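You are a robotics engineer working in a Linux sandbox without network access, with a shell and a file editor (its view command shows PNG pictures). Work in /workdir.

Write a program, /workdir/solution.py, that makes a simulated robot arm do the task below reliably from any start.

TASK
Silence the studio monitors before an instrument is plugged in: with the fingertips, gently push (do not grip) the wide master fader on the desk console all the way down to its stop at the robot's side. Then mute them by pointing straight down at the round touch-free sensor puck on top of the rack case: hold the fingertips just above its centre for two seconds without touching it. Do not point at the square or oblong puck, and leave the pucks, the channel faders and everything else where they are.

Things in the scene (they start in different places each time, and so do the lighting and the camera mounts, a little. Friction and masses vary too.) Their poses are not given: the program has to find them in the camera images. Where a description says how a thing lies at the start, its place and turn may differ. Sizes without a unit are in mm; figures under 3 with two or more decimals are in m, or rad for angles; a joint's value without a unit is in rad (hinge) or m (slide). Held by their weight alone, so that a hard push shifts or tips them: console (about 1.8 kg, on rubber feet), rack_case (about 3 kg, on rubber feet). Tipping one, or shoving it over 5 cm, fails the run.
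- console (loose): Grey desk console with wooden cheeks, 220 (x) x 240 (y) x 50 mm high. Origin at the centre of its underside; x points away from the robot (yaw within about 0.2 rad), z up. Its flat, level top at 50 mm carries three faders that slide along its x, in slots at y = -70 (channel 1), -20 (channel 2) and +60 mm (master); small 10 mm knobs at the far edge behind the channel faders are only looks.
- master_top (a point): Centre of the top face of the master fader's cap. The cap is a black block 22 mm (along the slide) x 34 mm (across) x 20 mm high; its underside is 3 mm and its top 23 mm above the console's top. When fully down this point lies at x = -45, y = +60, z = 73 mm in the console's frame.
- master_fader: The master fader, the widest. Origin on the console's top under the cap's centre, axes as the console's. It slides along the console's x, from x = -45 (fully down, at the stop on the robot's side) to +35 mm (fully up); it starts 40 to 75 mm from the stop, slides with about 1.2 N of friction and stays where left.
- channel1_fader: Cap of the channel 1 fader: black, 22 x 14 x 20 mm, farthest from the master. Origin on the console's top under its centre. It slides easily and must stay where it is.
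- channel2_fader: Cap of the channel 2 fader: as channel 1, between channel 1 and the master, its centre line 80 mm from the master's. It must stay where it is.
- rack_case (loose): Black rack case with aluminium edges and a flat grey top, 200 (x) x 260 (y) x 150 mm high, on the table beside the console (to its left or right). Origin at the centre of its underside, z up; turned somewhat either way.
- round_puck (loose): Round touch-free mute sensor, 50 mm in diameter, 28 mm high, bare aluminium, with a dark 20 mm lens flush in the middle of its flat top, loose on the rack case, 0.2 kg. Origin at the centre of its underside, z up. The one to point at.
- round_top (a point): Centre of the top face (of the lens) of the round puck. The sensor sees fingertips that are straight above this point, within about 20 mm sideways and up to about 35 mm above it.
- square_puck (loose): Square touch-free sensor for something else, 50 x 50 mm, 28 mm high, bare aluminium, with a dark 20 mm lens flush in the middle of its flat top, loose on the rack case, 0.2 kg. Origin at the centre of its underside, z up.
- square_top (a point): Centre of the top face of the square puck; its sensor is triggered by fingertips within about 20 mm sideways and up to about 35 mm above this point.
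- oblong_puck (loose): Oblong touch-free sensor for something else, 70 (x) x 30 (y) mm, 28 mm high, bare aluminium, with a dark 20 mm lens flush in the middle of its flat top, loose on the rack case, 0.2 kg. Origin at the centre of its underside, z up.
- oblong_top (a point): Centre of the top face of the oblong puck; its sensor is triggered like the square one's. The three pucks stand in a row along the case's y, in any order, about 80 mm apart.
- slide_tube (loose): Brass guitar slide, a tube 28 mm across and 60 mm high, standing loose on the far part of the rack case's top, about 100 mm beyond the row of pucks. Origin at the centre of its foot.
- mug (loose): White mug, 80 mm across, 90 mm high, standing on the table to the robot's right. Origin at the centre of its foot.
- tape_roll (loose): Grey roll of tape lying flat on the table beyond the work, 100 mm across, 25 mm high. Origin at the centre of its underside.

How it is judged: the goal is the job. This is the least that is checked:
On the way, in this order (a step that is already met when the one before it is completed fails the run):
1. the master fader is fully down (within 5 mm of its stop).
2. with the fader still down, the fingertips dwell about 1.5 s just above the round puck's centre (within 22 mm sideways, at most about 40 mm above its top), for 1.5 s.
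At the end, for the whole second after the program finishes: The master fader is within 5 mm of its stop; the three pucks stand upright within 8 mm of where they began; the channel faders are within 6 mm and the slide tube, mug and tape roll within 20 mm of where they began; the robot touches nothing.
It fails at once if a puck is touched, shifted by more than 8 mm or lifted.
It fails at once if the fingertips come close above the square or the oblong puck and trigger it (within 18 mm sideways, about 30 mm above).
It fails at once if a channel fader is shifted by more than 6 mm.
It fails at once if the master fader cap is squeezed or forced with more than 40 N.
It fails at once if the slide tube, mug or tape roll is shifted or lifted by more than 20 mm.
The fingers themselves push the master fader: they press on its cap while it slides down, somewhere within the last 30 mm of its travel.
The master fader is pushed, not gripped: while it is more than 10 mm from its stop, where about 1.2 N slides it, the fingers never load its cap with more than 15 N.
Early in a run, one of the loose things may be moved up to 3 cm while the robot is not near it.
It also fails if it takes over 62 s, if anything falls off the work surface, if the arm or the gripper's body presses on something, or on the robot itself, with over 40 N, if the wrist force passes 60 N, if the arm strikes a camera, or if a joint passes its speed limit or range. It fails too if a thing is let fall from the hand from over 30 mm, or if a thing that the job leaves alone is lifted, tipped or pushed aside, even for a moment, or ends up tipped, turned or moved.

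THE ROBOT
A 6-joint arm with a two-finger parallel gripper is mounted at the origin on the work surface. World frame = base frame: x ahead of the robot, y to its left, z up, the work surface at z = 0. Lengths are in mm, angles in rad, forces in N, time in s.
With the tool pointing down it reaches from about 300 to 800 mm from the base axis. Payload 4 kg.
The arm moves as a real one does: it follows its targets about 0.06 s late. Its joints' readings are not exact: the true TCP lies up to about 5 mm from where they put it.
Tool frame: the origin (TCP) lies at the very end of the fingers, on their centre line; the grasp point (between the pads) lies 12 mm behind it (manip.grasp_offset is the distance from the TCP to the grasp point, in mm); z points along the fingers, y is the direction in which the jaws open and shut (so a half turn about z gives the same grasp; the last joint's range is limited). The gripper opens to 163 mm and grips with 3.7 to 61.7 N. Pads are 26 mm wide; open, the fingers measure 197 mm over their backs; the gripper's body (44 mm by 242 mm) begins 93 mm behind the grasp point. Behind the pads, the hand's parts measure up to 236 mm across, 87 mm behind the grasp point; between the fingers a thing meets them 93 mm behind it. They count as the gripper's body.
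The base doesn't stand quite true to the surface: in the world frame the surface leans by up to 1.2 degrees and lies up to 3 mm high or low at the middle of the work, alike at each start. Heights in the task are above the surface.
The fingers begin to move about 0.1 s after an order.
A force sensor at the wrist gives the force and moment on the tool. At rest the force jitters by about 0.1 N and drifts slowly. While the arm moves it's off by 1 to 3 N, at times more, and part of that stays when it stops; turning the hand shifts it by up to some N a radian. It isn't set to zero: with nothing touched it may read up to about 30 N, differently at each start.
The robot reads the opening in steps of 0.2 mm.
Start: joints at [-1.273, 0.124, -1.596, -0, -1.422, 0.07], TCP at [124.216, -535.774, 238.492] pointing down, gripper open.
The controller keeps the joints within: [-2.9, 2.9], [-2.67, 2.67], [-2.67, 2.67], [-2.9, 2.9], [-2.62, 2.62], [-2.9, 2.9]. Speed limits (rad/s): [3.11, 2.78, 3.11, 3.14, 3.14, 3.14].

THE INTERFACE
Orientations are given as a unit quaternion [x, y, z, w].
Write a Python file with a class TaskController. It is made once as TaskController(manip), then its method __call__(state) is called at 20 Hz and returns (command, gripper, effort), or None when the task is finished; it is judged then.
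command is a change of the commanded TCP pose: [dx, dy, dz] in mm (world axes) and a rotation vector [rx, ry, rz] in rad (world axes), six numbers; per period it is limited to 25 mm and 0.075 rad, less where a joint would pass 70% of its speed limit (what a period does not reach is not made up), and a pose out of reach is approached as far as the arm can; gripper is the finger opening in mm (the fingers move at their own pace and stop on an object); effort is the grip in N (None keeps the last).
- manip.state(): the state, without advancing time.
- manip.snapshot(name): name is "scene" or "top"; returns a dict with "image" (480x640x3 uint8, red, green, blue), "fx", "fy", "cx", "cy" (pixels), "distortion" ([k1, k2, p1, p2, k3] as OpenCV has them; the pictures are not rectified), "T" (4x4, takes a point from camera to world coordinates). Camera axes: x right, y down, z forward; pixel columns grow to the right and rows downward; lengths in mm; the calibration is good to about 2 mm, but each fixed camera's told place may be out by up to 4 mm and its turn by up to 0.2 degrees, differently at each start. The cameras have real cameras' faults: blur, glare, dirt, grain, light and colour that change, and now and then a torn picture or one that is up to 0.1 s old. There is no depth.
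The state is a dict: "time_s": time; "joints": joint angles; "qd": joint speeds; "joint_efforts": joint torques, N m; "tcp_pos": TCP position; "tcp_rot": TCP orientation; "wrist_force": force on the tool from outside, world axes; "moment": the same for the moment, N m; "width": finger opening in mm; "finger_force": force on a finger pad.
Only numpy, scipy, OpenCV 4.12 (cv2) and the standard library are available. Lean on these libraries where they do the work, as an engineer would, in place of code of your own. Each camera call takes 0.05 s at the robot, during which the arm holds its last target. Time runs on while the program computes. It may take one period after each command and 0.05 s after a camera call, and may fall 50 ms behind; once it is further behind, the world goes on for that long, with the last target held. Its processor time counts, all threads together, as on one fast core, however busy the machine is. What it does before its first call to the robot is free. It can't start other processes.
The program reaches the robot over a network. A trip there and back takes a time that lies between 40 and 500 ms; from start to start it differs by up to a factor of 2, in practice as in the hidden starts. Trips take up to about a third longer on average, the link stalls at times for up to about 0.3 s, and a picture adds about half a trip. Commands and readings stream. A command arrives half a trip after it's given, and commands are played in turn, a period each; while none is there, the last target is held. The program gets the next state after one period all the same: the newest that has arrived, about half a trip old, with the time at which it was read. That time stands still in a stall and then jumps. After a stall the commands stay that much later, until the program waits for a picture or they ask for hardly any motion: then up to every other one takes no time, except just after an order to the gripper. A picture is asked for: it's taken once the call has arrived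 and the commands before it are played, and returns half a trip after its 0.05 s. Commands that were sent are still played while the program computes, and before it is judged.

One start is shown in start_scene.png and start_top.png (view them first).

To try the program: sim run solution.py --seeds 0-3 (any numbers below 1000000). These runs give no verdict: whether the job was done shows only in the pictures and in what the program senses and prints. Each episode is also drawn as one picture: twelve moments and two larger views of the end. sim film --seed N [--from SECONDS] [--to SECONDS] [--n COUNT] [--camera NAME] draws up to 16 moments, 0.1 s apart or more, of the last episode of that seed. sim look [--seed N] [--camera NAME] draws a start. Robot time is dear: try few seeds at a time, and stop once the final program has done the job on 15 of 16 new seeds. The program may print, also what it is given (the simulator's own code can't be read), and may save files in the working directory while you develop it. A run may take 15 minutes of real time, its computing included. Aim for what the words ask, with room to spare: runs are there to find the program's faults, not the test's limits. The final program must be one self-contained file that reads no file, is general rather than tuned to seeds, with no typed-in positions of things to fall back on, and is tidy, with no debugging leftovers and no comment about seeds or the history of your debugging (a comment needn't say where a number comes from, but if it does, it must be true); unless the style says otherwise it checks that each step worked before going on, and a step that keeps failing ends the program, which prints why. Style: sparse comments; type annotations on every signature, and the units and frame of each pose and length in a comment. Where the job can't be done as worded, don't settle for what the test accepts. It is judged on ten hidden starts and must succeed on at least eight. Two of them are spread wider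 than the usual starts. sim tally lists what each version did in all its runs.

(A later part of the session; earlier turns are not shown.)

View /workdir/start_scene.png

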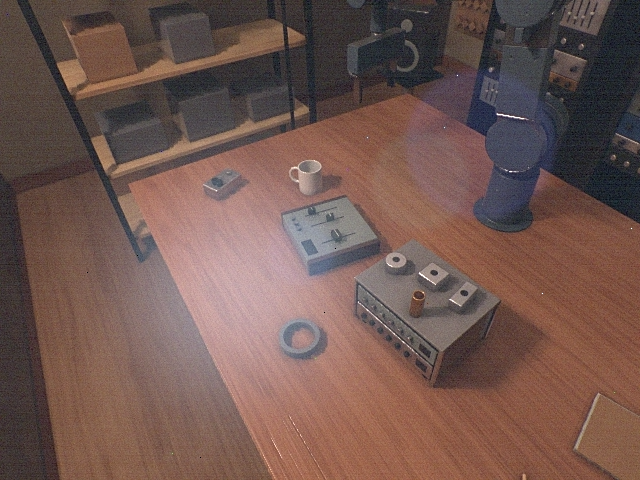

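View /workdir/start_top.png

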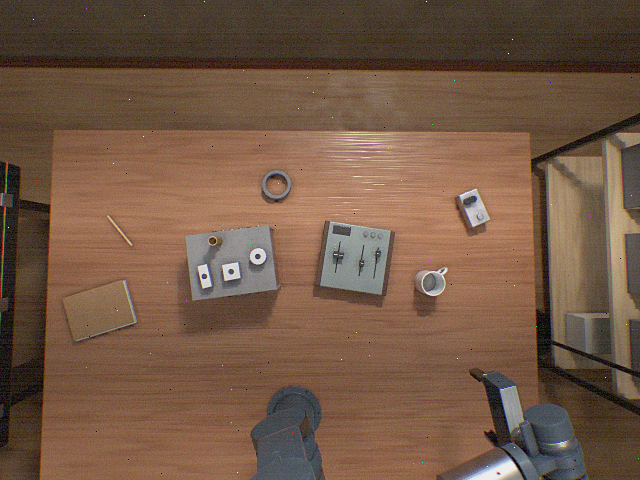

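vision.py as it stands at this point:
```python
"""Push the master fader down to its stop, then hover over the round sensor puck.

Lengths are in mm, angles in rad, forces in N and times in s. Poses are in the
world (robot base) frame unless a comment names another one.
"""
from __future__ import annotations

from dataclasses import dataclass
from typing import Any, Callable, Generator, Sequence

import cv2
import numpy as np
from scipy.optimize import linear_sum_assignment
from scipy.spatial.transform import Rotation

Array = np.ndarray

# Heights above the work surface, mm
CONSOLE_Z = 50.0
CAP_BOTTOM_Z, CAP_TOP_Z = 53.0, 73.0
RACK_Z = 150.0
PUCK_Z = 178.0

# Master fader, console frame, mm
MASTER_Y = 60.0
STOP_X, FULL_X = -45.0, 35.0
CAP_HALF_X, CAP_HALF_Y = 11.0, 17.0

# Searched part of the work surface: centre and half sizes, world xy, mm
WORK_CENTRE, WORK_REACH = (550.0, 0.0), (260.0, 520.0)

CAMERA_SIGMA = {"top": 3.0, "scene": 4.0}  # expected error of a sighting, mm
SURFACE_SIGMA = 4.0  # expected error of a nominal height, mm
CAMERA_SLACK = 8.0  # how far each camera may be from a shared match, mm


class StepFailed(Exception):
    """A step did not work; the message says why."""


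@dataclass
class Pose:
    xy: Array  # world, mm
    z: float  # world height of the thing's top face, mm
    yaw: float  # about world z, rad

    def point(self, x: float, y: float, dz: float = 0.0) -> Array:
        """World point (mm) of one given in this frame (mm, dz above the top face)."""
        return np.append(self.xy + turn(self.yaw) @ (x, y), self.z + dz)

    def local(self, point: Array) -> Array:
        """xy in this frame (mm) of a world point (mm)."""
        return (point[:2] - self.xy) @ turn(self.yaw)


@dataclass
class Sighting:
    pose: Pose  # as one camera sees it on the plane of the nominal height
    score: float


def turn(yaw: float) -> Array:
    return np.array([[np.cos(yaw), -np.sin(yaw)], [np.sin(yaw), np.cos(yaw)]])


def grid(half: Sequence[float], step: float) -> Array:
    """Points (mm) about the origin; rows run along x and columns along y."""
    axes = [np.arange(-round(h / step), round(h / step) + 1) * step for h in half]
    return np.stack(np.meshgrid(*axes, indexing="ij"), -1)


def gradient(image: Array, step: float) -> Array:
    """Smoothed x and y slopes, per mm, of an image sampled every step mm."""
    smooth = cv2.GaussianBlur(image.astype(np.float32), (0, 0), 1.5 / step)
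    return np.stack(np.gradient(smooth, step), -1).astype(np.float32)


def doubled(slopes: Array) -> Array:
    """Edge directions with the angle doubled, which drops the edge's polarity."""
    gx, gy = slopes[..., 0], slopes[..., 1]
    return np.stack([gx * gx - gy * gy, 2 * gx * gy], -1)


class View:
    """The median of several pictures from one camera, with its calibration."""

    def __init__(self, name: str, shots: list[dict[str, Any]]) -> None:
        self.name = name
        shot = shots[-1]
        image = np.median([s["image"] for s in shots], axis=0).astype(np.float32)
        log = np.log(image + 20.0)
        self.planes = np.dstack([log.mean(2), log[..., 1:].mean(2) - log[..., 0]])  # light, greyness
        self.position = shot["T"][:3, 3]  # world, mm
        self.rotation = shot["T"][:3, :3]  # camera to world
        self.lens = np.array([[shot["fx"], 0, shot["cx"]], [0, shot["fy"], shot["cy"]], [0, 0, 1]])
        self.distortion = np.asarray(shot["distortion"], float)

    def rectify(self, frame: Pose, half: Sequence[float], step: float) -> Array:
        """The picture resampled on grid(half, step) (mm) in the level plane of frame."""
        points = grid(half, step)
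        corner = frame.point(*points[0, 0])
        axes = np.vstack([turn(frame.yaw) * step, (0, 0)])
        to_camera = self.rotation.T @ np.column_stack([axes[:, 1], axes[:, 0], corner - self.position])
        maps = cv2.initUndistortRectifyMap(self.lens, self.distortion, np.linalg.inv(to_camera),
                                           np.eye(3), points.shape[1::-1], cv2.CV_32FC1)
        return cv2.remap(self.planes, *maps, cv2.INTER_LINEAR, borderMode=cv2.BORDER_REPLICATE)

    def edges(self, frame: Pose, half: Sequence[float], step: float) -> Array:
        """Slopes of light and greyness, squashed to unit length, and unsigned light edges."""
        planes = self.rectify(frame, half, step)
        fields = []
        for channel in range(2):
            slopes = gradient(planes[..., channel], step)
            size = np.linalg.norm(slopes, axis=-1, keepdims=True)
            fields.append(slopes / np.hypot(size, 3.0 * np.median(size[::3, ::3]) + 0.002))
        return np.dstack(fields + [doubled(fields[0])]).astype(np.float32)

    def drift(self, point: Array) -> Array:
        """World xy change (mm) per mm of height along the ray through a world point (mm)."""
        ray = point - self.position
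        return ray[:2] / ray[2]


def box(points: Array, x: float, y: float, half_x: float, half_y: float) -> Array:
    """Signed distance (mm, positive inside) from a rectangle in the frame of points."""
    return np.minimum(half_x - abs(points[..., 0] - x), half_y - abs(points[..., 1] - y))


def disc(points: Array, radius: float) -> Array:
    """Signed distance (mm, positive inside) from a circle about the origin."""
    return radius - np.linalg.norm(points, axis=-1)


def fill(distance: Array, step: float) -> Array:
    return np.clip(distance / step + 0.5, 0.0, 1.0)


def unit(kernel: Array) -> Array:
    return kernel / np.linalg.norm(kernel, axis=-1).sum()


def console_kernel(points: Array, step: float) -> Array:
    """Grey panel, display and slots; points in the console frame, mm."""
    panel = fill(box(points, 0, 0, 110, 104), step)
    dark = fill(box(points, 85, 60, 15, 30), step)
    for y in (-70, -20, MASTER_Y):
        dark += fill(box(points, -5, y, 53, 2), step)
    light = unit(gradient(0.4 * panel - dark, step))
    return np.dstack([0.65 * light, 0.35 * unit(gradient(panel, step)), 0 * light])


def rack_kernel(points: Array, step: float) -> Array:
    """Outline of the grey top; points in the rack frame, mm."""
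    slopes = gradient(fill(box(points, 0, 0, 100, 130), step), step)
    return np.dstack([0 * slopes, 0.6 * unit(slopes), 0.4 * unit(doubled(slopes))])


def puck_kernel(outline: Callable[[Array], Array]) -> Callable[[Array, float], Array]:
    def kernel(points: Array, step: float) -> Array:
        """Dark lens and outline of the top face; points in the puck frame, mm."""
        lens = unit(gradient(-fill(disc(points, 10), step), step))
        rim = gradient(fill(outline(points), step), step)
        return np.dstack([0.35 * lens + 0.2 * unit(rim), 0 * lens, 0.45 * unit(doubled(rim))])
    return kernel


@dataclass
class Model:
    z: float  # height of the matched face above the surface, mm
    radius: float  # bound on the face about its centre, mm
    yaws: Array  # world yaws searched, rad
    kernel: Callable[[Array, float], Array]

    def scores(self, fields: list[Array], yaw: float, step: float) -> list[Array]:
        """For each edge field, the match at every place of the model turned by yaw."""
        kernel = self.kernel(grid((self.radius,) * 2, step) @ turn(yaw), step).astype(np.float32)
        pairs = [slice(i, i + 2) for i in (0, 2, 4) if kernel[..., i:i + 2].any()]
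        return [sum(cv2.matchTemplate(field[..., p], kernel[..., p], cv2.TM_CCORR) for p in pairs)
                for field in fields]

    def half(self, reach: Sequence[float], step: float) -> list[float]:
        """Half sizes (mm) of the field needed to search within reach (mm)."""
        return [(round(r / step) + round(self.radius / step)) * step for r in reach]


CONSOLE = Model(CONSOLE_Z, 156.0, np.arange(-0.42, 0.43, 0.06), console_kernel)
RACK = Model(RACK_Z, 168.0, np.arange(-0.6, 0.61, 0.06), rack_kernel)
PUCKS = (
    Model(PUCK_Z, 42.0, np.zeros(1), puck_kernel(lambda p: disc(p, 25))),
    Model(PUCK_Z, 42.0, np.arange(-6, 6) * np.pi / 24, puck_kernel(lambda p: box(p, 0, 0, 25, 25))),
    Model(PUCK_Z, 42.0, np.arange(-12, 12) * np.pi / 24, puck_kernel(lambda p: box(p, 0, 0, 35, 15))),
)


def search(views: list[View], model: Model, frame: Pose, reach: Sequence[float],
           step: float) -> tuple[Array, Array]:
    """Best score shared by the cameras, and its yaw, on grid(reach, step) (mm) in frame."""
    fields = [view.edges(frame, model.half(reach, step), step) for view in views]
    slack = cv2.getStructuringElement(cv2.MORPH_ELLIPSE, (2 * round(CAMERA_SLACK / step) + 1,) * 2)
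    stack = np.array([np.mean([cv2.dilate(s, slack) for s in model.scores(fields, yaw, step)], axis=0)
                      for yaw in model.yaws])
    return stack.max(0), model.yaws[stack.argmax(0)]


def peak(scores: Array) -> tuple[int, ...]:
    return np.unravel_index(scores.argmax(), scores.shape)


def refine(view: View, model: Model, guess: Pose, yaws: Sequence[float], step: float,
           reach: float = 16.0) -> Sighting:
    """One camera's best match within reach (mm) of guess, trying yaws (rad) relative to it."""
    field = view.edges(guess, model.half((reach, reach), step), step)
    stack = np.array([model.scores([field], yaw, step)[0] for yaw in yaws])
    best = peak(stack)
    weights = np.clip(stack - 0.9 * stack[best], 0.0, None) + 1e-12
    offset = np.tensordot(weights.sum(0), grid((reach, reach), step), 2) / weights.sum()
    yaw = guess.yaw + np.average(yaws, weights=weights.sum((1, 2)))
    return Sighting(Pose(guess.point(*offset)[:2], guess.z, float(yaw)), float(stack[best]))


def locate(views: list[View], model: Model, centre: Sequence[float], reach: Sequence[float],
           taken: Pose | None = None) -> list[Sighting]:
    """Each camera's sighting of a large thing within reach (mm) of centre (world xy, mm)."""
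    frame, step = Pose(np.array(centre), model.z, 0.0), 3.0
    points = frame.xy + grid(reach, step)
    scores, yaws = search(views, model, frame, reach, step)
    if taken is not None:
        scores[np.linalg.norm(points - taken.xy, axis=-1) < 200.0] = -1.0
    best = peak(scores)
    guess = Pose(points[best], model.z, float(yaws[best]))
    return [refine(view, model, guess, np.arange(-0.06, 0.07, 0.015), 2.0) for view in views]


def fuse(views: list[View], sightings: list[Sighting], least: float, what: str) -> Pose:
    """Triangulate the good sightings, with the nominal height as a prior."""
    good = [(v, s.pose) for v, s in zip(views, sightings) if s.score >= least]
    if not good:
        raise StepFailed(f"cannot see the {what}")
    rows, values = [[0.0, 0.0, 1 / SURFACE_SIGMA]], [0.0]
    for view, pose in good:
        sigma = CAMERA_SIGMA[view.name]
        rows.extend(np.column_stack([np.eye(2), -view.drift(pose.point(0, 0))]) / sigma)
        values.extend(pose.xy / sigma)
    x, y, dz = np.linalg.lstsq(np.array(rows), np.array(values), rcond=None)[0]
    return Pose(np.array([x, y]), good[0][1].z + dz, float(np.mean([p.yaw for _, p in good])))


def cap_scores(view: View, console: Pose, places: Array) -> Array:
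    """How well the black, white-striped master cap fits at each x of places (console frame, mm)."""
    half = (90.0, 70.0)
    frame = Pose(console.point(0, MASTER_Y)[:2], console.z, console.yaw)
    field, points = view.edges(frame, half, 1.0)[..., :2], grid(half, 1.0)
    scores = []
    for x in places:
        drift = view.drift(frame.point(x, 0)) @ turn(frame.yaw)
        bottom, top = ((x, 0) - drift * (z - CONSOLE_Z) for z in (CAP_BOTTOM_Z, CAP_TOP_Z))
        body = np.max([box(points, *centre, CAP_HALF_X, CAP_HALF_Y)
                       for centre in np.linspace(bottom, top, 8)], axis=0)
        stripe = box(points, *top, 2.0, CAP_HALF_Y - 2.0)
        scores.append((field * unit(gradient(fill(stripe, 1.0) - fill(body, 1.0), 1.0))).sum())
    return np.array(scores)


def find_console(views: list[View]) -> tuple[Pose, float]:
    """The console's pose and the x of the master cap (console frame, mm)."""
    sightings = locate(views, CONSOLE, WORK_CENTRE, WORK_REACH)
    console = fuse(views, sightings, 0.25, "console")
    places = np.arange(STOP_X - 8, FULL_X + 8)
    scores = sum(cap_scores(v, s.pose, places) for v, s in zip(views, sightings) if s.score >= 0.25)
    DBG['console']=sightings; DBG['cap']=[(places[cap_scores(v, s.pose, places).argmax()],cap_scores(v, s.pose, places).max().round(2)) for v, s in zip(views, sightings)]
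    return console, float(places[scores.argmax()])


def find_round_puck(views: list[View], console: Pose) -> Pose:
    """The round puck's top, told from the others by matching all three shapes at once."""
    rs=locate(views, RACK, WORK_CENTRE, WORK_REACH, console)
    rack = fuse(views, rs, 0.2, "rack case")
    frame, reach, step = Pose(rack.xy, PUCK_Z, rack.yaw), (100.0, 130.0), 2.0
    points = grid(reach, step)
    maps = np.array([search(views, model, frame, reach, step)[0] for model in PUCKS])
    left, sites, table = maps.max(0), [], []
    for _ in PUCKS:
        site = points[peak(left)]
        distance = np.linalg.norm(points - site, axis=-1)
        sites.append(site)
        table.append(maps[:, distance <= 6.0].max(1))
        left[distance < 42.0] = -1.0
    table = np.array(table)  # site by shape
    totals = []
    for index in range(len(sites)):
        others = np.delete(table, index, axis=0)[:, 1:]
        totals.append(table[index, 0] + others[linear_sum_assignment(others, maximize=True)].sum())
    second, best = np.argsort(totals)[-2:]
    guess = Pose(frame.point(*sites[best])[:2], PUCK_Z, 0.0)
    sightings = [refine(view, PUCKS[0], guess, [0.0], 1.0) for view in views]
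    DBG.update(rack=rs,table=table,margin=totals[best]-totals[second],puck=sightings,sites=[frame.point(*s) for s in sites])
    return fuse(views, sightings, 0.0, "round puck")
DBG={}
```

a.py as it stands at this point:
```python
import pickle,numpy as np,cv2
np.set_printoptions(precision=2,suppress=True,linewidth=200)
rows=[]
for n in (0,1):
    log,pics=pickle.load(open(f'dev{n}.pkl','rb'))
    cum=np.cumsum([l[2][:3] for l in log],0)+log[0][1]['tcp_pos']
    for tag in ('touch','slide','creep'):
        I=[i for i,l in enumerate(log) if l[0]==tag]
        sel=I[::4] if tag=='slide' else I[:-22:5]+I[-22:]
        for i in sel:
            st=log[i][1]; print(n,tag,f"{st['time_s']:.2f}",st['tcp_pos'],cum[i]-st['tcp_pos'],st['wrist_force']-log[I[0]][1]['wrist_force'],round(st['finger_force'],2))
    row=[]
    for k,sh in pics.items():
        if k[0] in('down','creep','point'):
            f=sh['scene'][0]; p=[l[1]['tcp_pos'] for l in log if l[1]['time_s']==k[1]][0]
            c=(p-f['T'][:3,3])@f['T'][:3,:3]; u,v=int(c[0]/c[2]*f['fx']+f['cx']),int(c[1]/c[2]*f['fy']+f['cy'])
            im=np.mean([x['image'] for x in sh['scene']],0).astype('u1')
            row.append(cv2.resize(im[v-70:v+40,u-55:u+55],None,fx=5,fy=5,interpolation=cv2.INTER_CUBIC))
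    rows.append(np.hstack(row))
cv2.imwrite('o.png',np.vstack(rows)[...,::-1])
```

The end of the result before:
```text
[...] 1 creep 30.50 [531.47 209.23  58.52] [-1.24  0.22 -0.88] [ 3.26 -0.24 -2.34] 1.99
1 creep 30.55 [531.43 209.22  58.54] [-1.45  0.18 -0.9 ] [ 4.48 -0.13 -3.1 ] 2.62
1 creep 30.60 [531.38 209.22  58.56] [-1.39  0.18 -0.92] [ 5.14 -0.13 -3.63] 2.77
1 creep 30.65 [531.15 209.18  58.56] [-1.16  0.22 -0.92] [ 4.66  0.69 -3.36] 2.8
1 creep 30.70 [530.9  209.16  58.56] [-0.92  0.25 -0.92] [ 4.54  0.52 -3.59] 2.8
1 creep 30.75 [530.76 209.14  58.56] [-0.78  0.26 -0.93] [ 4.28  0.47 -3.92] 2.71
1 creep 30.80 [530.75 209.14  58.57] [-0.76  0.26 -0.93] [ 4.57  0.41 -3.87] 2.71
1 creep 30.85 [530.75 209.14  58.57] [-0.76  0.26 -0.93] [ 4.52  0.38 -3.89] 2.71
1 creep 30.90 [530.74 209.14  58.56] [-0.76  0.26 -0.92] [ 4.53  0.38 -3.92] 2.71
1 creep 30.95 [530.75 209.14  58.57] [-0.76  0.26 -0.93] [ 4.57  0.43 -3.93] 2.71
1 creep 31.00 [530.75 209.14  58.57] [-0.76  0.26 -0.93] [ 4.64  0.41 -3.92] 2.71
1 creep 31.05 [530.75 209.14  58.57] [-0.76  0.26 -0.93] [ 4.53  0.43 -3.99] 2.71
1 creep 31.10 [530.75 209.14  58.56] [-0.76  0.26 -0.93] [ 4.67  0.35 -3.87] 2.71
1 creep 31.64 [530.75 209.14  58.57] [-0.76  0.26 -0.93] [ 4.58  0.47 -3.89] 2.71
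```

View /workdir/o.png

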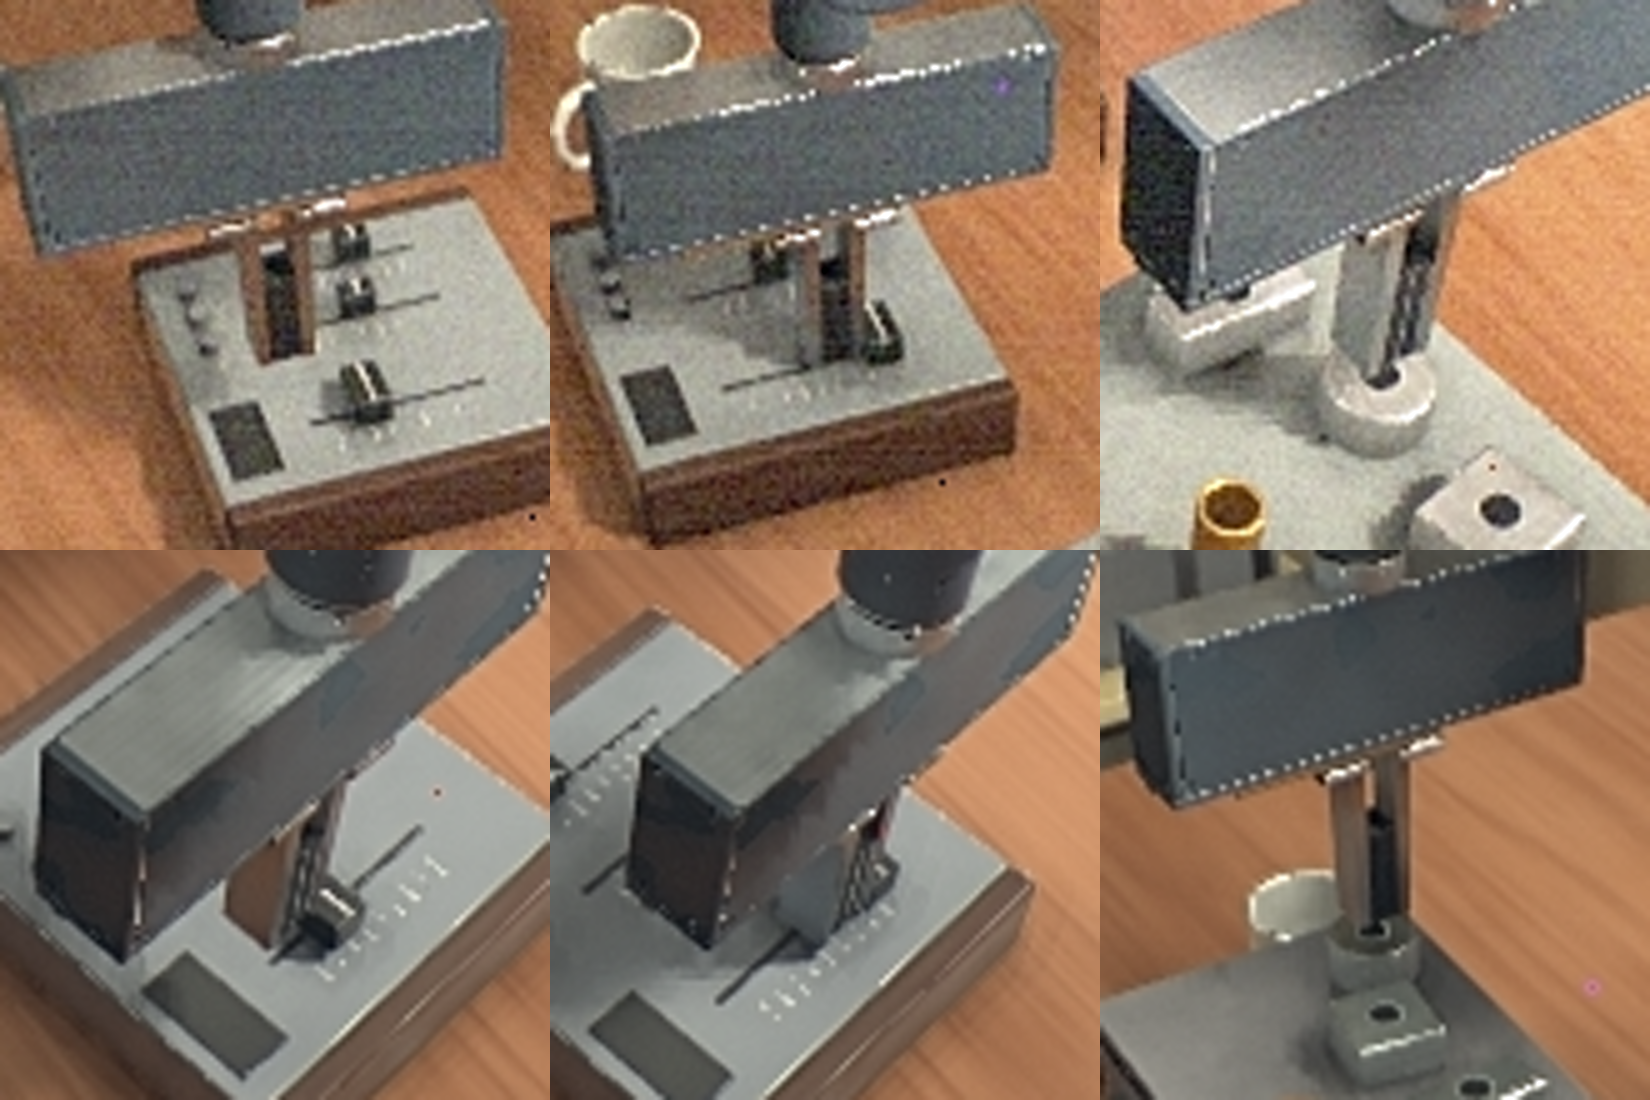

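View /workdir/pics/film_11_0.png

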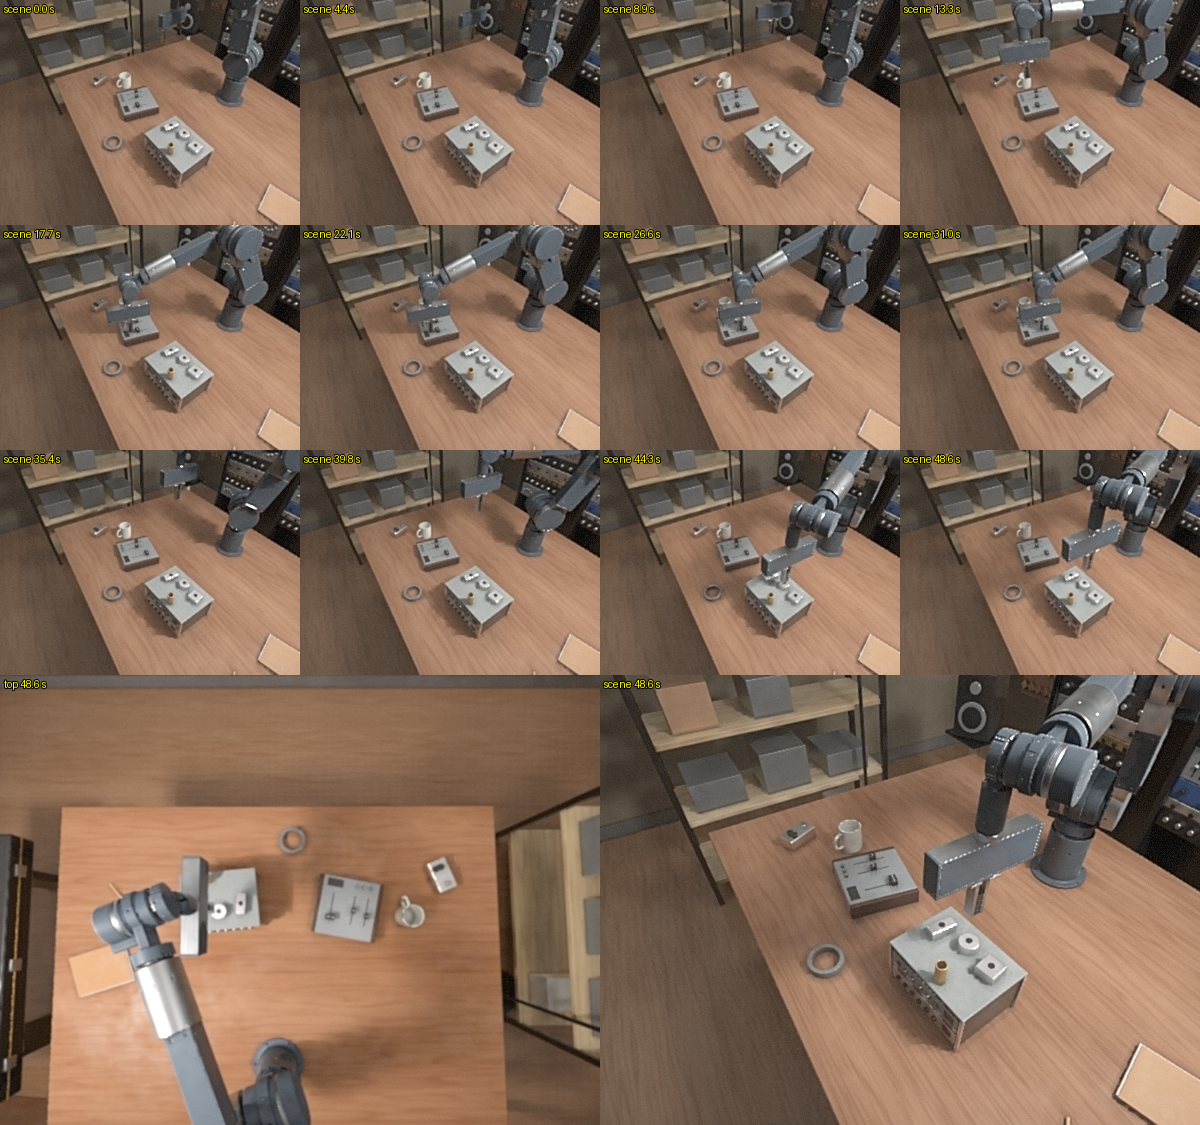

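```bash
cd /workdir; python3 - <<'E'
s=open('vision.py').read()
s=s[:s.index("def find_console(")]
s=s.replace('''Array = np.ndarray
''','''Array = np.ndarray
Motion = Generator[Array, None, Any]  # yields world TCP steps: [dx, dy, dz] mm, rotation vector rad
''')
s=s.replace('''CAMERA_SLACK = 8.0  # how far each camera may be from a shared match, mm
''','''CAMERA_SLACK = 8.0  # how far each camera may be from a shared match, mm
LEAST_MATCH = 0.3  # match scores run up to 1
LEAST_SHAPE_MARGIN = 0.1

PERIOD = 0.05  # s
TRAVEL_Z = 280.0  # world TCP height that clears everything, mm
LOOKOUT = np.array([170.0, -400.0, TRAVEL_Z])  # world TCP place that hides nothing, mm
FINGER_HALF = 13.5  # from the TCP to the back of a shut fingertip, mm
CAP_GAP = 15.0  # between finger and cap on the way down, mm
READY_HEIGHT, PUSH_HEIGHT = 35.0, 10.0  # TCP above the console's top, mm
POINT_HEIGHT = 19.0  # TCP above the puck's top, mm
CREEP_ZONE = 11.0  # slow stretch on either side of the expected stop, mm
DOWN_TOLERANCE = 3.0  # cap from its stop, mm
DWELL = 2.5  # s
ATTEMPTS = 3
''')
s+='''def find_console(views: list[View]) -> tuple[Pose, float, list[Sighting]]:
    """The console's pose, the x of the master cap (console frame, mm) and the sightings."""
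    sightings = locate(views, CONSOLE, WORK_CENTRE, WORK_REACH)
    console = fuse(views, sightings, "console")
    places = np.arange(STOP_X - 8, FULL_X + 8)
    scores = np.mean([cap_scores(view, seen.pose, places)
                      for view, seen in zip(views, sightings) if seen.score >= LEAST_MATCH], axis=0)
    if scores.max() < LEAST_MATCH:
        raise StepFailed("cannot see the master fader's cap")
    return console, float(places[scores.argmax()]), sightings


def console_moved(views: list[View], sightings: list[Sighting]) -> bool:
    """Whether the camera with the clearest view past the hand sees the console elsewhere."""
    pairs = [(refine(view, CONSOLE, old.pose, np.arange(-0.18, 0.19, 0.03), 2.0, 44.0), old)
             for view, old in zip(views, sightings)]
    new, old = max(pairs, key=lambda pair: pair[0].score)
    shift = np.linalg.norm(new.pose.point(0, MASTER_Y) - old.pose.point(0, MASTER_Y))
    return new.score >= LEAST_MATCH and (shift > 4.0 or abs(new.pose.yaw - old.pose.yaw) > 0.05)


def find_round_puck(views: list[View], console: Pose) -> Pose:
    """The round puck's top, told from the others by matching all three shapes at once."""
    rack = fuse(views, locate(views, RACK, WORK_CENTRE, WORK_REACH, console), "rack case")
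    frame, reach, step = Pose(rack.xy, PUCK_Z, rack.yaw), (100.0, 130.0), 2.0
    points = grid(reach, step)  # rack frame, mm
    maps = np.array([search(views, model, frame, reach, step)[0] for model in PUCKS])
    left, sites, rows = maps.max(0), [], []
    for _ in PUCKS:
        sites.append(points[peak(left)])
        distance = np.linalg.norm(points - sites[-1], axis=-1)
        rows.append(maps[:, distance <= 6.0].max(1))
        left[distance < 42.0] = -1.0
    table = np.array(rows)  # site by shape
    totals = []
    for index in range(len(sites)):
        others = np.delete(table, index, axis=0)[:, 1:]
        totals.append(table[index, 0] + others[linear_sum_assignment(others, maximize=True)].sum())
    second, best = np.argsort(totals)[-2:]
    if totals[best] - totals[second] < LEAST_SHAPE_MARGIN or table[best].argmax() != 0:
        raise StepFailed("cannot tell which puck is the round one")
    guess = Pose(frame.point(*sites[best])[:2], PUCK_Z, 0.0)
    return fuse(views, [refine(view, PUCKS[0], guess, [0.0], 1.0) for view in views], "round puck")


def pointing_down(yaw: float) -> Rotation:
    """World tool orientation with the fingers down and the jaws along the heading yaw (rad)."""
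    return Rotation.from_euler("xz", [np.pi, yaw - np.pi / 2])


def ease(seconds: float) -> Array:
    """Progress from 0 to 1 at each period of a smooth move."""
    u = np.linspace(0.0, 1.0, int(np.ceil(seconds / PERIOD)) + 1)[1:]
    return 3 * u**2 - 2 * u**3


class TaskController:
    def __init__(self, manip: Any) -> None:
        self.manip = manip
        self.state: dict[str, Any] = manip.state()
        self.position = np.array(self.state["tcp_pos"])  # commanded TCP, world, mm
        self.rotation = Rotation.from_quat(self.state["tcp_rot"])  # commanded, tool to world
        self.script = self.run()

    def __call__(self, state: dict[str, Any]) -> tuple[Array, float, float] | None:
        self.state = state
        command = next(self.script, None)
        return None if command is None else (command, 0.0, 20.0)  # fingers stay shut

    def run(self) -> Motion:
        try:
            yield from self.hold(0.2)
            views, console = yield from self.lower_fader()
            yield from self.point_at_puck(views, console)
            print("Done: the master fader is down and the round puck was pointed at.")
        except StepFailed as reason:
            print(f"Stopped: {reason}")

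    def lower_fader(self) -> Motion:
        """Push until the cameras show the cap at its stop; returns the last views and console."""
        height, problem = PUSH_HEIGHT, ""
        for attempt in range(ATTEMPTS + 1):
            views, (console, cap_x, sightings) = self.observe(find_console)
            print(f"The master fader is {cap_x - STOP_X:.0f} mm from its stop.")
            if cap_x - STOP_X <= DOWN_TOLERANCE:
                return views, console
            if attempt == ATTEMPTS:
                break
            try:
                yield from self.reach_behind_cap(console, cap_x, sightings, height)
                if (yield from self.push_cap(console)):
                    problem = "it jams short of its stop"
                else:
                    problem = "the fingers did not feel its stop"
                    height -= 3.0
            except StepFailed as reason:
                problem = str(reason)
                print(f"Backing off: {problem}")
            yield from self.travel(LOOKOUT, 0.0)
        raise StepFailed(f"the master fader is not down: {problem}")

    def reach_behind_cap(self, console: Pose, cap_x: float, sightings: list[Sighting],
                         height: float) -> Motion:
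        """Lower the TCP to height (mm above the console) beyond cap_x (console frame, mm)."""
        ready = console.point(cap_x + CAP_HALF_X + CAP_GAP + FINGER_HALF, MASTER_Y, READY_HEIGHT)
        # The hand's long side lies along the slide, which keeps it away from the rack.
        yield from self.travel(ready, console.yaw)
        if self.state["width"] > 3.0:
            raise StepFailed("the fingers did not shut")
        if console_moved(self.look(), sightings):
            raise StepFailed("the console has moved")
        yield from self.hold(0.1)
        if (yield from self.feel(np.array([0.0, 0.0, height - READY_HEIGHT]), 10.0, 2.0)):
            touch = np.array(self.state["tcp_pos"])
            yield from self.move(touch + (0.0, 0.0, 7.0), console.yaw)
            if touch[2] - console.z > (CAP_TOP_Z - CONSOLE_Z) * 0.6:
                raise StepFailed("the fingers met something above the console's top")

    def push_cap(self, console: Pose) -> Motion:
        """Slide the cap down and ease off it; returns whether the fingers felt it stop."""
        down = np.append(turn(console.yaw) @ (-1.0, 0.0), 0.0)  # world direction
        to_go = console.local(self.position)[0] - (STOP_X + CAP_HALF_X + FINGER_HALF)  # mm
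        quick = max(to_go - CREEP_ZONE, 0.0)
        stopped = yield from self.feel(down * quick, 18.0, 6.0)
        if not stopped:
            stopped = yield from self.feel(down * (to_go - quick + CREEP_ZONE), 4.0, 2.8)
        yield self.step(self.position - 2.0 * down, self.rotation)
        yield from self.move(self.position - 8.0 * down, console.yaw)
        return stopped

    def point_at_puck(self, views: list[View], console: Pose) -> Motion:
        _, puck = self.observe(lambda seen: find_round_puck(seen, console), views)
        spot = puck.point(0, 0, POINT_HEIGHT)  # world, mm
        yield from self.travel(spot + (0.0, 0.0, 25.0), 0.0)
        touched = yield from self.feel(spot - self.position, 20.0, 1.0)
        held = False
        for _ in range(ATTEMPTS):
            if touched or held:
                break
            yield from self.move(spot, 0.0)
            held = (yield from self.hold(DWELL)) < 4.0
        yield from self.move(np.append(spot[:2], TRAVEL_Z), 0.0)
        if not held:
            raise StepFailed("the fingers touched something above the round puck" if touched
                             else "the fingertips did not stay above the round puck")

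    def look(self) -> list[View]:
        return [View(name, [self.manip.snapshot(name) for _ in range(5)]) for name in CAMERA_SIGMA]

    def observe(self, find: Callable[[list[View]], Any],
                views: list[View] | None = None) -> tuple[list[View], Any]:
        """Apply find to views, taking new pictures if there are none or it fails."""
        for _ in range(ATTEMPTS - 1):
            views = views or self.look()
            try:
                return views, find(views)
            except StepFailed as reason:
                print(f"Looking again: {reason}")
                views = None
        views = self.look()
        return views, find(views)

    def step(self, position: Array, rotation: Rotation) -> Array:
        """The command that takes the target to a world TCP pose (mm)."""
        command = np.append(position - self.position, (rotation * self.rotation.inv()).as_rotvec())
        self.position, self.rotation = position, rotation
        return command

    def error(self) -> float:
        """Distance (mm) from the measured to the commanded TCP."""
        return float(np.linalg.norm(self.state["tcp_pos"] - self.position))

    def hold(self, seconds: float) -> Motion:
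        """Stand still; returns the largest TCP error (mm) meanwhile."""
        yield np.zeros(6)
        end, worst = self.state["time_s"] + seconds, 0.0
        while self.state["time_s"] < end:
            yield np.zeros(6)
            worst = max(worst, self.error())
        return worst

    def glide(self, goal: Array, yaw: float) -> Motion:
        """Sweep the target round the base to goal (world, mm) and heading yaw (rad)."""
        start, end = (np.array([np.hypot(p[0], p[1]), np.arctan2(p[1], p[0]), p[2]])
                      for p in (self.position, goal))
        first = self.rotation
        twist = (pointing_down(yaw) * first.inv()).as_rotvec()
        length = np.linalg.norm((end - start) * (1.0, max(start[0], end[0]), 1.0))
        turning = abs(end[1] - start[1]) + np.linalg.norm(twist)
        for u in ease(max(0.4, length / 270.0, np.sqrt(length / 200.0), turning / 0.8)):
            radius, bearing, z = start + u * (end - start)
            yield self.step(np.array([radius * np.cos(bearing), radius * np.sin(bearing), z]),
                            Rotation.from_rotvec(u * twist) * first)

    def move(self, goal: Array, yaw: float) -> Motion:
        """Glide to goal (world, mm) and heading yaw (rad), and check that the arm got there."""
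        for _ in range(ATTEMPTS):
            yield from self.glide(goal, yaw)
            for _ in range(round(2.0 / PERIOD)):
                yield np.zeros(6)
                measured = Rotation.from_quat(self.state["tcp_rot"])
                if (self.error() < 3.5 and (measured * self.rotation.inv()).magnitude() < 0.03
                        and np.abs(self.state["qd"]).max() < 0.03):
                    return
            # The controller drops what it cannot play, so start again from where the arm is.
            self.position, self.rotation = np.array(self.state["tcp_pos"]), measured
        raise StepFailed(f"the arm cannot reach {np.round(goal)}")

    def travel(self, goal: Array, yaw: float) -> Motion:
        """Go up, across and straight down to goal (world, mm) with heading yaw (rad)."""
        heading = self.rotation.apply((0.0, -1.0, 0.0)) * -1.0
        yield from self.glide(np.append(self.position[:2], TRAVEL_Z), np.arctan2(-heading[1], -heading[0]))
        yield from self.move(np.append(goal[:2], TRAVEL_Z), yaw)
        if goal[2] < TRAVEL_Z:
            yield from self.move(goal, yaw)

    def feel(self, path: Array, speed: float, limit: float) -> Motion:
        """Move by path (world, mm) at speed (mm/s); returns True once the load passes limit (N)."""
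        rest, last_time = np.array(self.state["wrist_force"]), -1.0
        steps = max(int(np.ceil(np.linalg.norm(path) / (speed * PERIOD))), 1)
        done = 0
        while done < steps + 4:
            # The shut fingers share a load equally; the wrist reads up to 3 N off when moving.
            load = max(2.0 * self.state["finger_force"],
                       np.linalg.norm(self.state["wrist_force"] - rest) - 4.0)
            if load > limit:
                return True
            fresh, last_time = self.state["time_s"] > last_time, self.state["time_s"]
            advance = path / steps if fresh and done < steps else 0.0
            done += fresh
            yield self.step(self.position + advance, self.rotation)
        return False
'''
s=s.replace('''        heading = self.rotation.apply((0.0, -1.0, 0.0)) * -1.0
        yield from self.glide(np.append(self.position[:2], TRAVEL_Z), np.arctan2(-heading[1], -heading[0]))
''','''        jaws = self.rotation.apply((0.0, -1.0, 0.0))
        yield from self.glide(np.append(self.position[:2], TRAVEL_Z), np.arctan2(jaws[1], jaws[0]))
''')
s=s.replace("sightings: list[Sighting], least: float, what: str","sightings: list[Sighting], what: str").replace("if s.score >= least]","if s.score >= LEAST_MATCH]")
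open('solution.py','w').write(s)
E
cat > t2.py <<'E'
import pickle,numpy as np,copy
import solution as S
for y in(0,.3): print(S.pointing_down(y).as_quat(), S.pointing_down(y).apply((0,-1,0)))
for n in (0,1):
    log,pics=pickle.load(open(f'dev{n}.pkl','rb'))
    P=[(k,[S.View(c,sh[c]) for c in sh]) for k,sh in pics.items()]
    con,cap,si=S.find_console(P[5][1])
    for k,vs in P:
        if k[0] in('look','down','down2'):
            r=[S.refine(v,S.CONSOLE,o.pose,np.arange(-.18,.19,.03),2.,44.) for v,o in zip(vs,si)]
            sh=copy.deepcopy(si)
            for x in sh: x.pose.xy=x.pose.xy+(20,-20)
            print(k,[(round(a.score,2),(a.pose.xy-b.pose.xy).round(1),round(a.pose.yaw-b.pose.yaw,3)) for a,b in zip(r,si)],S.console_moved(vs,si),S.console_moved(vs,sh))
E
python3 t2.py
```

```text
[ 7.07106781e-01 -7.07106781e-01 -4.32978028e-17  4.32978028e-17] [ 1.00000000e+00  2.22044605e-16 -1.22464680e-16]
[ 8.04835451e-01 -5.93498017e-01 -3.63412724e-17  4.92819580e-17] [ 9.55336489e-01  2.95520207e-01 -1.22464680e-16]
('look', 0.0) [(0.87, array([ 0., -0.]), -0.001), (0.7, array([-0.,  0.]), -0.003)] False True
('look', 1.2083) [(0.87, array([ 0., -0.]), -0.001), (0.71, array([-0. ,  0.1]), -0.001)] False True
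('look', 2.4417) [(0.87, array([ 0., -0.]), -0.001), (0.71, array([-0.1,  0.1]), -0.003)] False True
('look', 3.675) [(0.87, array([ 0., -0.]), -0.001), (0.69, array([0. , 0.1]), -0.003)] False True
('look', 4.9) [(0.87, array([ 0., -0.]), -0.001), (0.69, array([-0.1,  0.1]), -0.004)] False True
('look', 6.1333) [(0.87, array([ 0., -0.]), -0.001), (0.75, array([-0.1,  0. ]), -0.003)] False True
('down', 14.4667) [(0.43, array([ 1.1, -0.3]), -0.011), (0.66, array([0.1, 0.1]), -0.001)] False True
('down2', 16.925) [(0.47, array([ 0.3, -0.3]), -0.01), (0.5, array([0.3, 1.2]), -0.007)] False True
('look', 0.0) [(0.84, array([0. , 0.1]), 0.0), (0.86, array([ 0., -0.]), 0.002)] False True
('look', 1.2167) [(0.84, array([0. , 0.1]), 0.0), (0.86, array([ 0., -0.]), 0.002)] False True
('look', 2.4667) [(0.84, array([0. , 0.1]), 0.0), (0.86, array([ 0., -0.]), 0.002)] False True
('look', 3.7083) [(0.84, array([0. , 0.1]), 0.0), (0.86, array([ 0.1, -0. ]), 0.002)] False True
('look', 4.9583) [(0.84, array([0. , 0.1]), 0.0), (0.86, array([ 0., -0.]), 0.002)] False True
('look', 6.2083) [(0.84, array([0. , 0.1]), 0.0), (0.86, array([ 0.1, -0. ]), 0.002)] False True
('down', 16.175) [(0.65, array([-0.1,  0.6]), 0.001), (0.64, array([-0.1,  0.1]), 0.0)] False True
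('down2', 18.6167) [(0.63, array([-0., -0.]), 0.0), (0.56, array([-0.1, -0.1]), 0.004)] False True
```

```bash
cd /workdir; cat > wrap.py <<'E'

import pickle
np.set_printoptions(precision=1,suppress=True)
_fc=find_console
def find_console(v):
    r=_fc(v); print('  con',r[0].xy,round(r[0].z,1),round(r[0].yaw,3),[round(s.score,2) for s in r[2]]); return r
_fp=find_round_puck
def find_round_puck(v,c):
    r=_fp(v,c); print('  puck',r.xy,round(r.z,1)); TaskController.pk=r; return r
_B=TaskController
class TaskController(_B):
    def feel(s,path,speed,limit):
        pk=0
        g=_B.feel(s,path,speed,limit)
        try:
            while True:
                c=next(g); pk=max(pk,2*s.state['finger_force']); yield c
        except StopIteration as e: r=e.value
        print('  feel',s.state['time_s'],path,r,'load',round(pk,1),round(2*s.state['finger_force'],1),s.state['tcp_pos'],getattr(s,'con',None) and s.con.local(s.state['tcp_pos'])); return r
    def push_cap(s,c):
        s.con=c; return (yield from _B.push_cap(s,c))
E
cat solution.py wrap.py > dev.py; sim run dev.py --seeds 100-103
```

```text
seed 100: ran (35.98 s, 3.02 s of it while the program computed)
  peaks (forces smoothed over 0.04 s; joint_speed as a share of its limit): {'wrist_N': 4.61, 'joint_speed': 0.25}
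  printed:
      con [ 603.4 -238.1] 51.1 -0.184 [0.83, 0.74]
    The master fader is 43 mm from its stop.
      feel 11.325 [  0.   0. -25.] False load 0 0.0 [ 651.2 -186.4   61.6] None
      feel 14.175 [-46.2   8.6   0. ] False load 1.2 0.9 [ 604.7 -177.8   62.1] [-9.7 59.5]
      feel 16.875 [-21.6   4.    0. ] True load 2.2 3.1 [ 595.3 -175.9   61.9] [-19.4  59.6]
      con [ 603.4 -238.1] 51.1 -0.185 [0.83, 0.74]
    The master fader is 0 mm from its stop.
      puck [621.3 263.6] 176.1
      feel 30.75 [  0.   0. -25.] False load 0 0.0 [621.1 263.2 195.3] [-74.2 496.1]
    Done: the master fader is down and the round puck was pointed at.
seed 101: ran (38.33 s, 2.88 s of it while the program computed)
  peaks (forces smoothed over 0.04 s; joint_speed as a share of its limit): {'wrist_N': 5.08, 'joint_speed': 0.22}
  printed:
      con [539.7 167. ] 49.0 0.04 [0.86, 0.76]
    The master fader is 53 mm from its stop.
      feel 13.1167 [  0.   0. -25.] False load 0 0.0 [584.8 228.2  59.5] None
      feel 16.5167 [-57.   -2.3   0. ] False load 1.2 0.7 [527.6 226.   59.9] [-9.8 59.5]
      feel 19.9667 [-22.   -0.9   0. ] True load 2.5 3.4 [515.  225.6  59.9] [-22.4  59.6]
      con [539.7 166.9] 49.0 0.04 [0.86, 0.78]
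    The master fader is -1 mm from its stop.
      puck [ 540.5 -279.3] 178.5
      feel 33.0 [  0.   0. -25.] False load 0 0.0 [ 540.4 -279.8  197.7] [ -17.2 -446.4]
    Done: the master fader is down and the round puck was pointed at.
seed 102: ran (33.07 s, 3.02 s of it while the program computed)
  peaks (forces smoothed over 0.04 s; joint_speed as a share of its limit): {'wrist_N': 5.02, 'joint_speed': 0.31}
  printed:
      con [ 417.9 -283.6] 52.7 -0.077 [0.84, 0.77]
    The master fader is 42 mm from its stop.
      feel 9.9667 [  0.   0. -25.] False load 0 0.0 [ 458.8 -227.    63.3] None
      feel 12.7667 [-45.9   3.5   0. ] False load 1.2 1.2 [ 412.8 -223.6   63.7] [-9.7 59.5]
      feel 16.2667 [-21.9   1.7   0. ] True load 2.4 3.4 [ 399.8 -222.6   63.6] [-22.7  59.4]
      con [ 417.9 -283.6] 52.7 -0.076 [0.84, 0.77]
    The master fader is -1 mm from its stop.
      puck [518.4 161.1] 179.9
      feel 27.9333 [  0.   0. -25.] False load 0 0.0 [518.3 160.5 199.2] [ 66.1 450.5]
    Done: the master fader is down and the round puck was pointed at.
seed 103: ran (37.64 s, 2.96 s of it while the program computed)
  peaks (forces smoothed over 0.04 s; joint_speed as a share of its limit): {'wrist_N': 6.07, 'joint_speed': 0.25}
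  printed:
      con [504.3 104.4] 53.7 0.144 [0.82, 0.83]
    The master fader is 62 mm from its stop.
      feel 12.575 [  0.   0. -25.] False load 0 0.0 [551.7 171.3  64.3] None
      feel 16.525 [-65.3  -9.5   0. ] False load 1.3 1.2 [486.  162.   64.6] [-9.9 59.6]
      feel 20.075 [-21.8  -3.2   0. ] True load 2.2 2.9 [473.2 160.2  64.6] [-22.8  59.6]
      con [504.4 104.5] 53.8 0.145 [0.84, 0.85]
    The master fader is 0 mm from its stop.
      puck [ 482.5 -233.6] 182.8
      feel 32.3667 [  0.   0. -25.] False load 0 0.0 [ 482.3 -234.   202.1] [ -70.3 -331.8]
    Done: the master fader is down and the round puck was pointed at.
seed 100 drawn, picture: /workdir/pics/film_15_100.png
seed 101 drawn, picture: /workdir/pics/film_15_101.png
seed 102 drawn, picture: /workdir/pics/film_15_102.png
seed 103 drawn, picture: /workdir/pics/film_15_103.png
4 run
```

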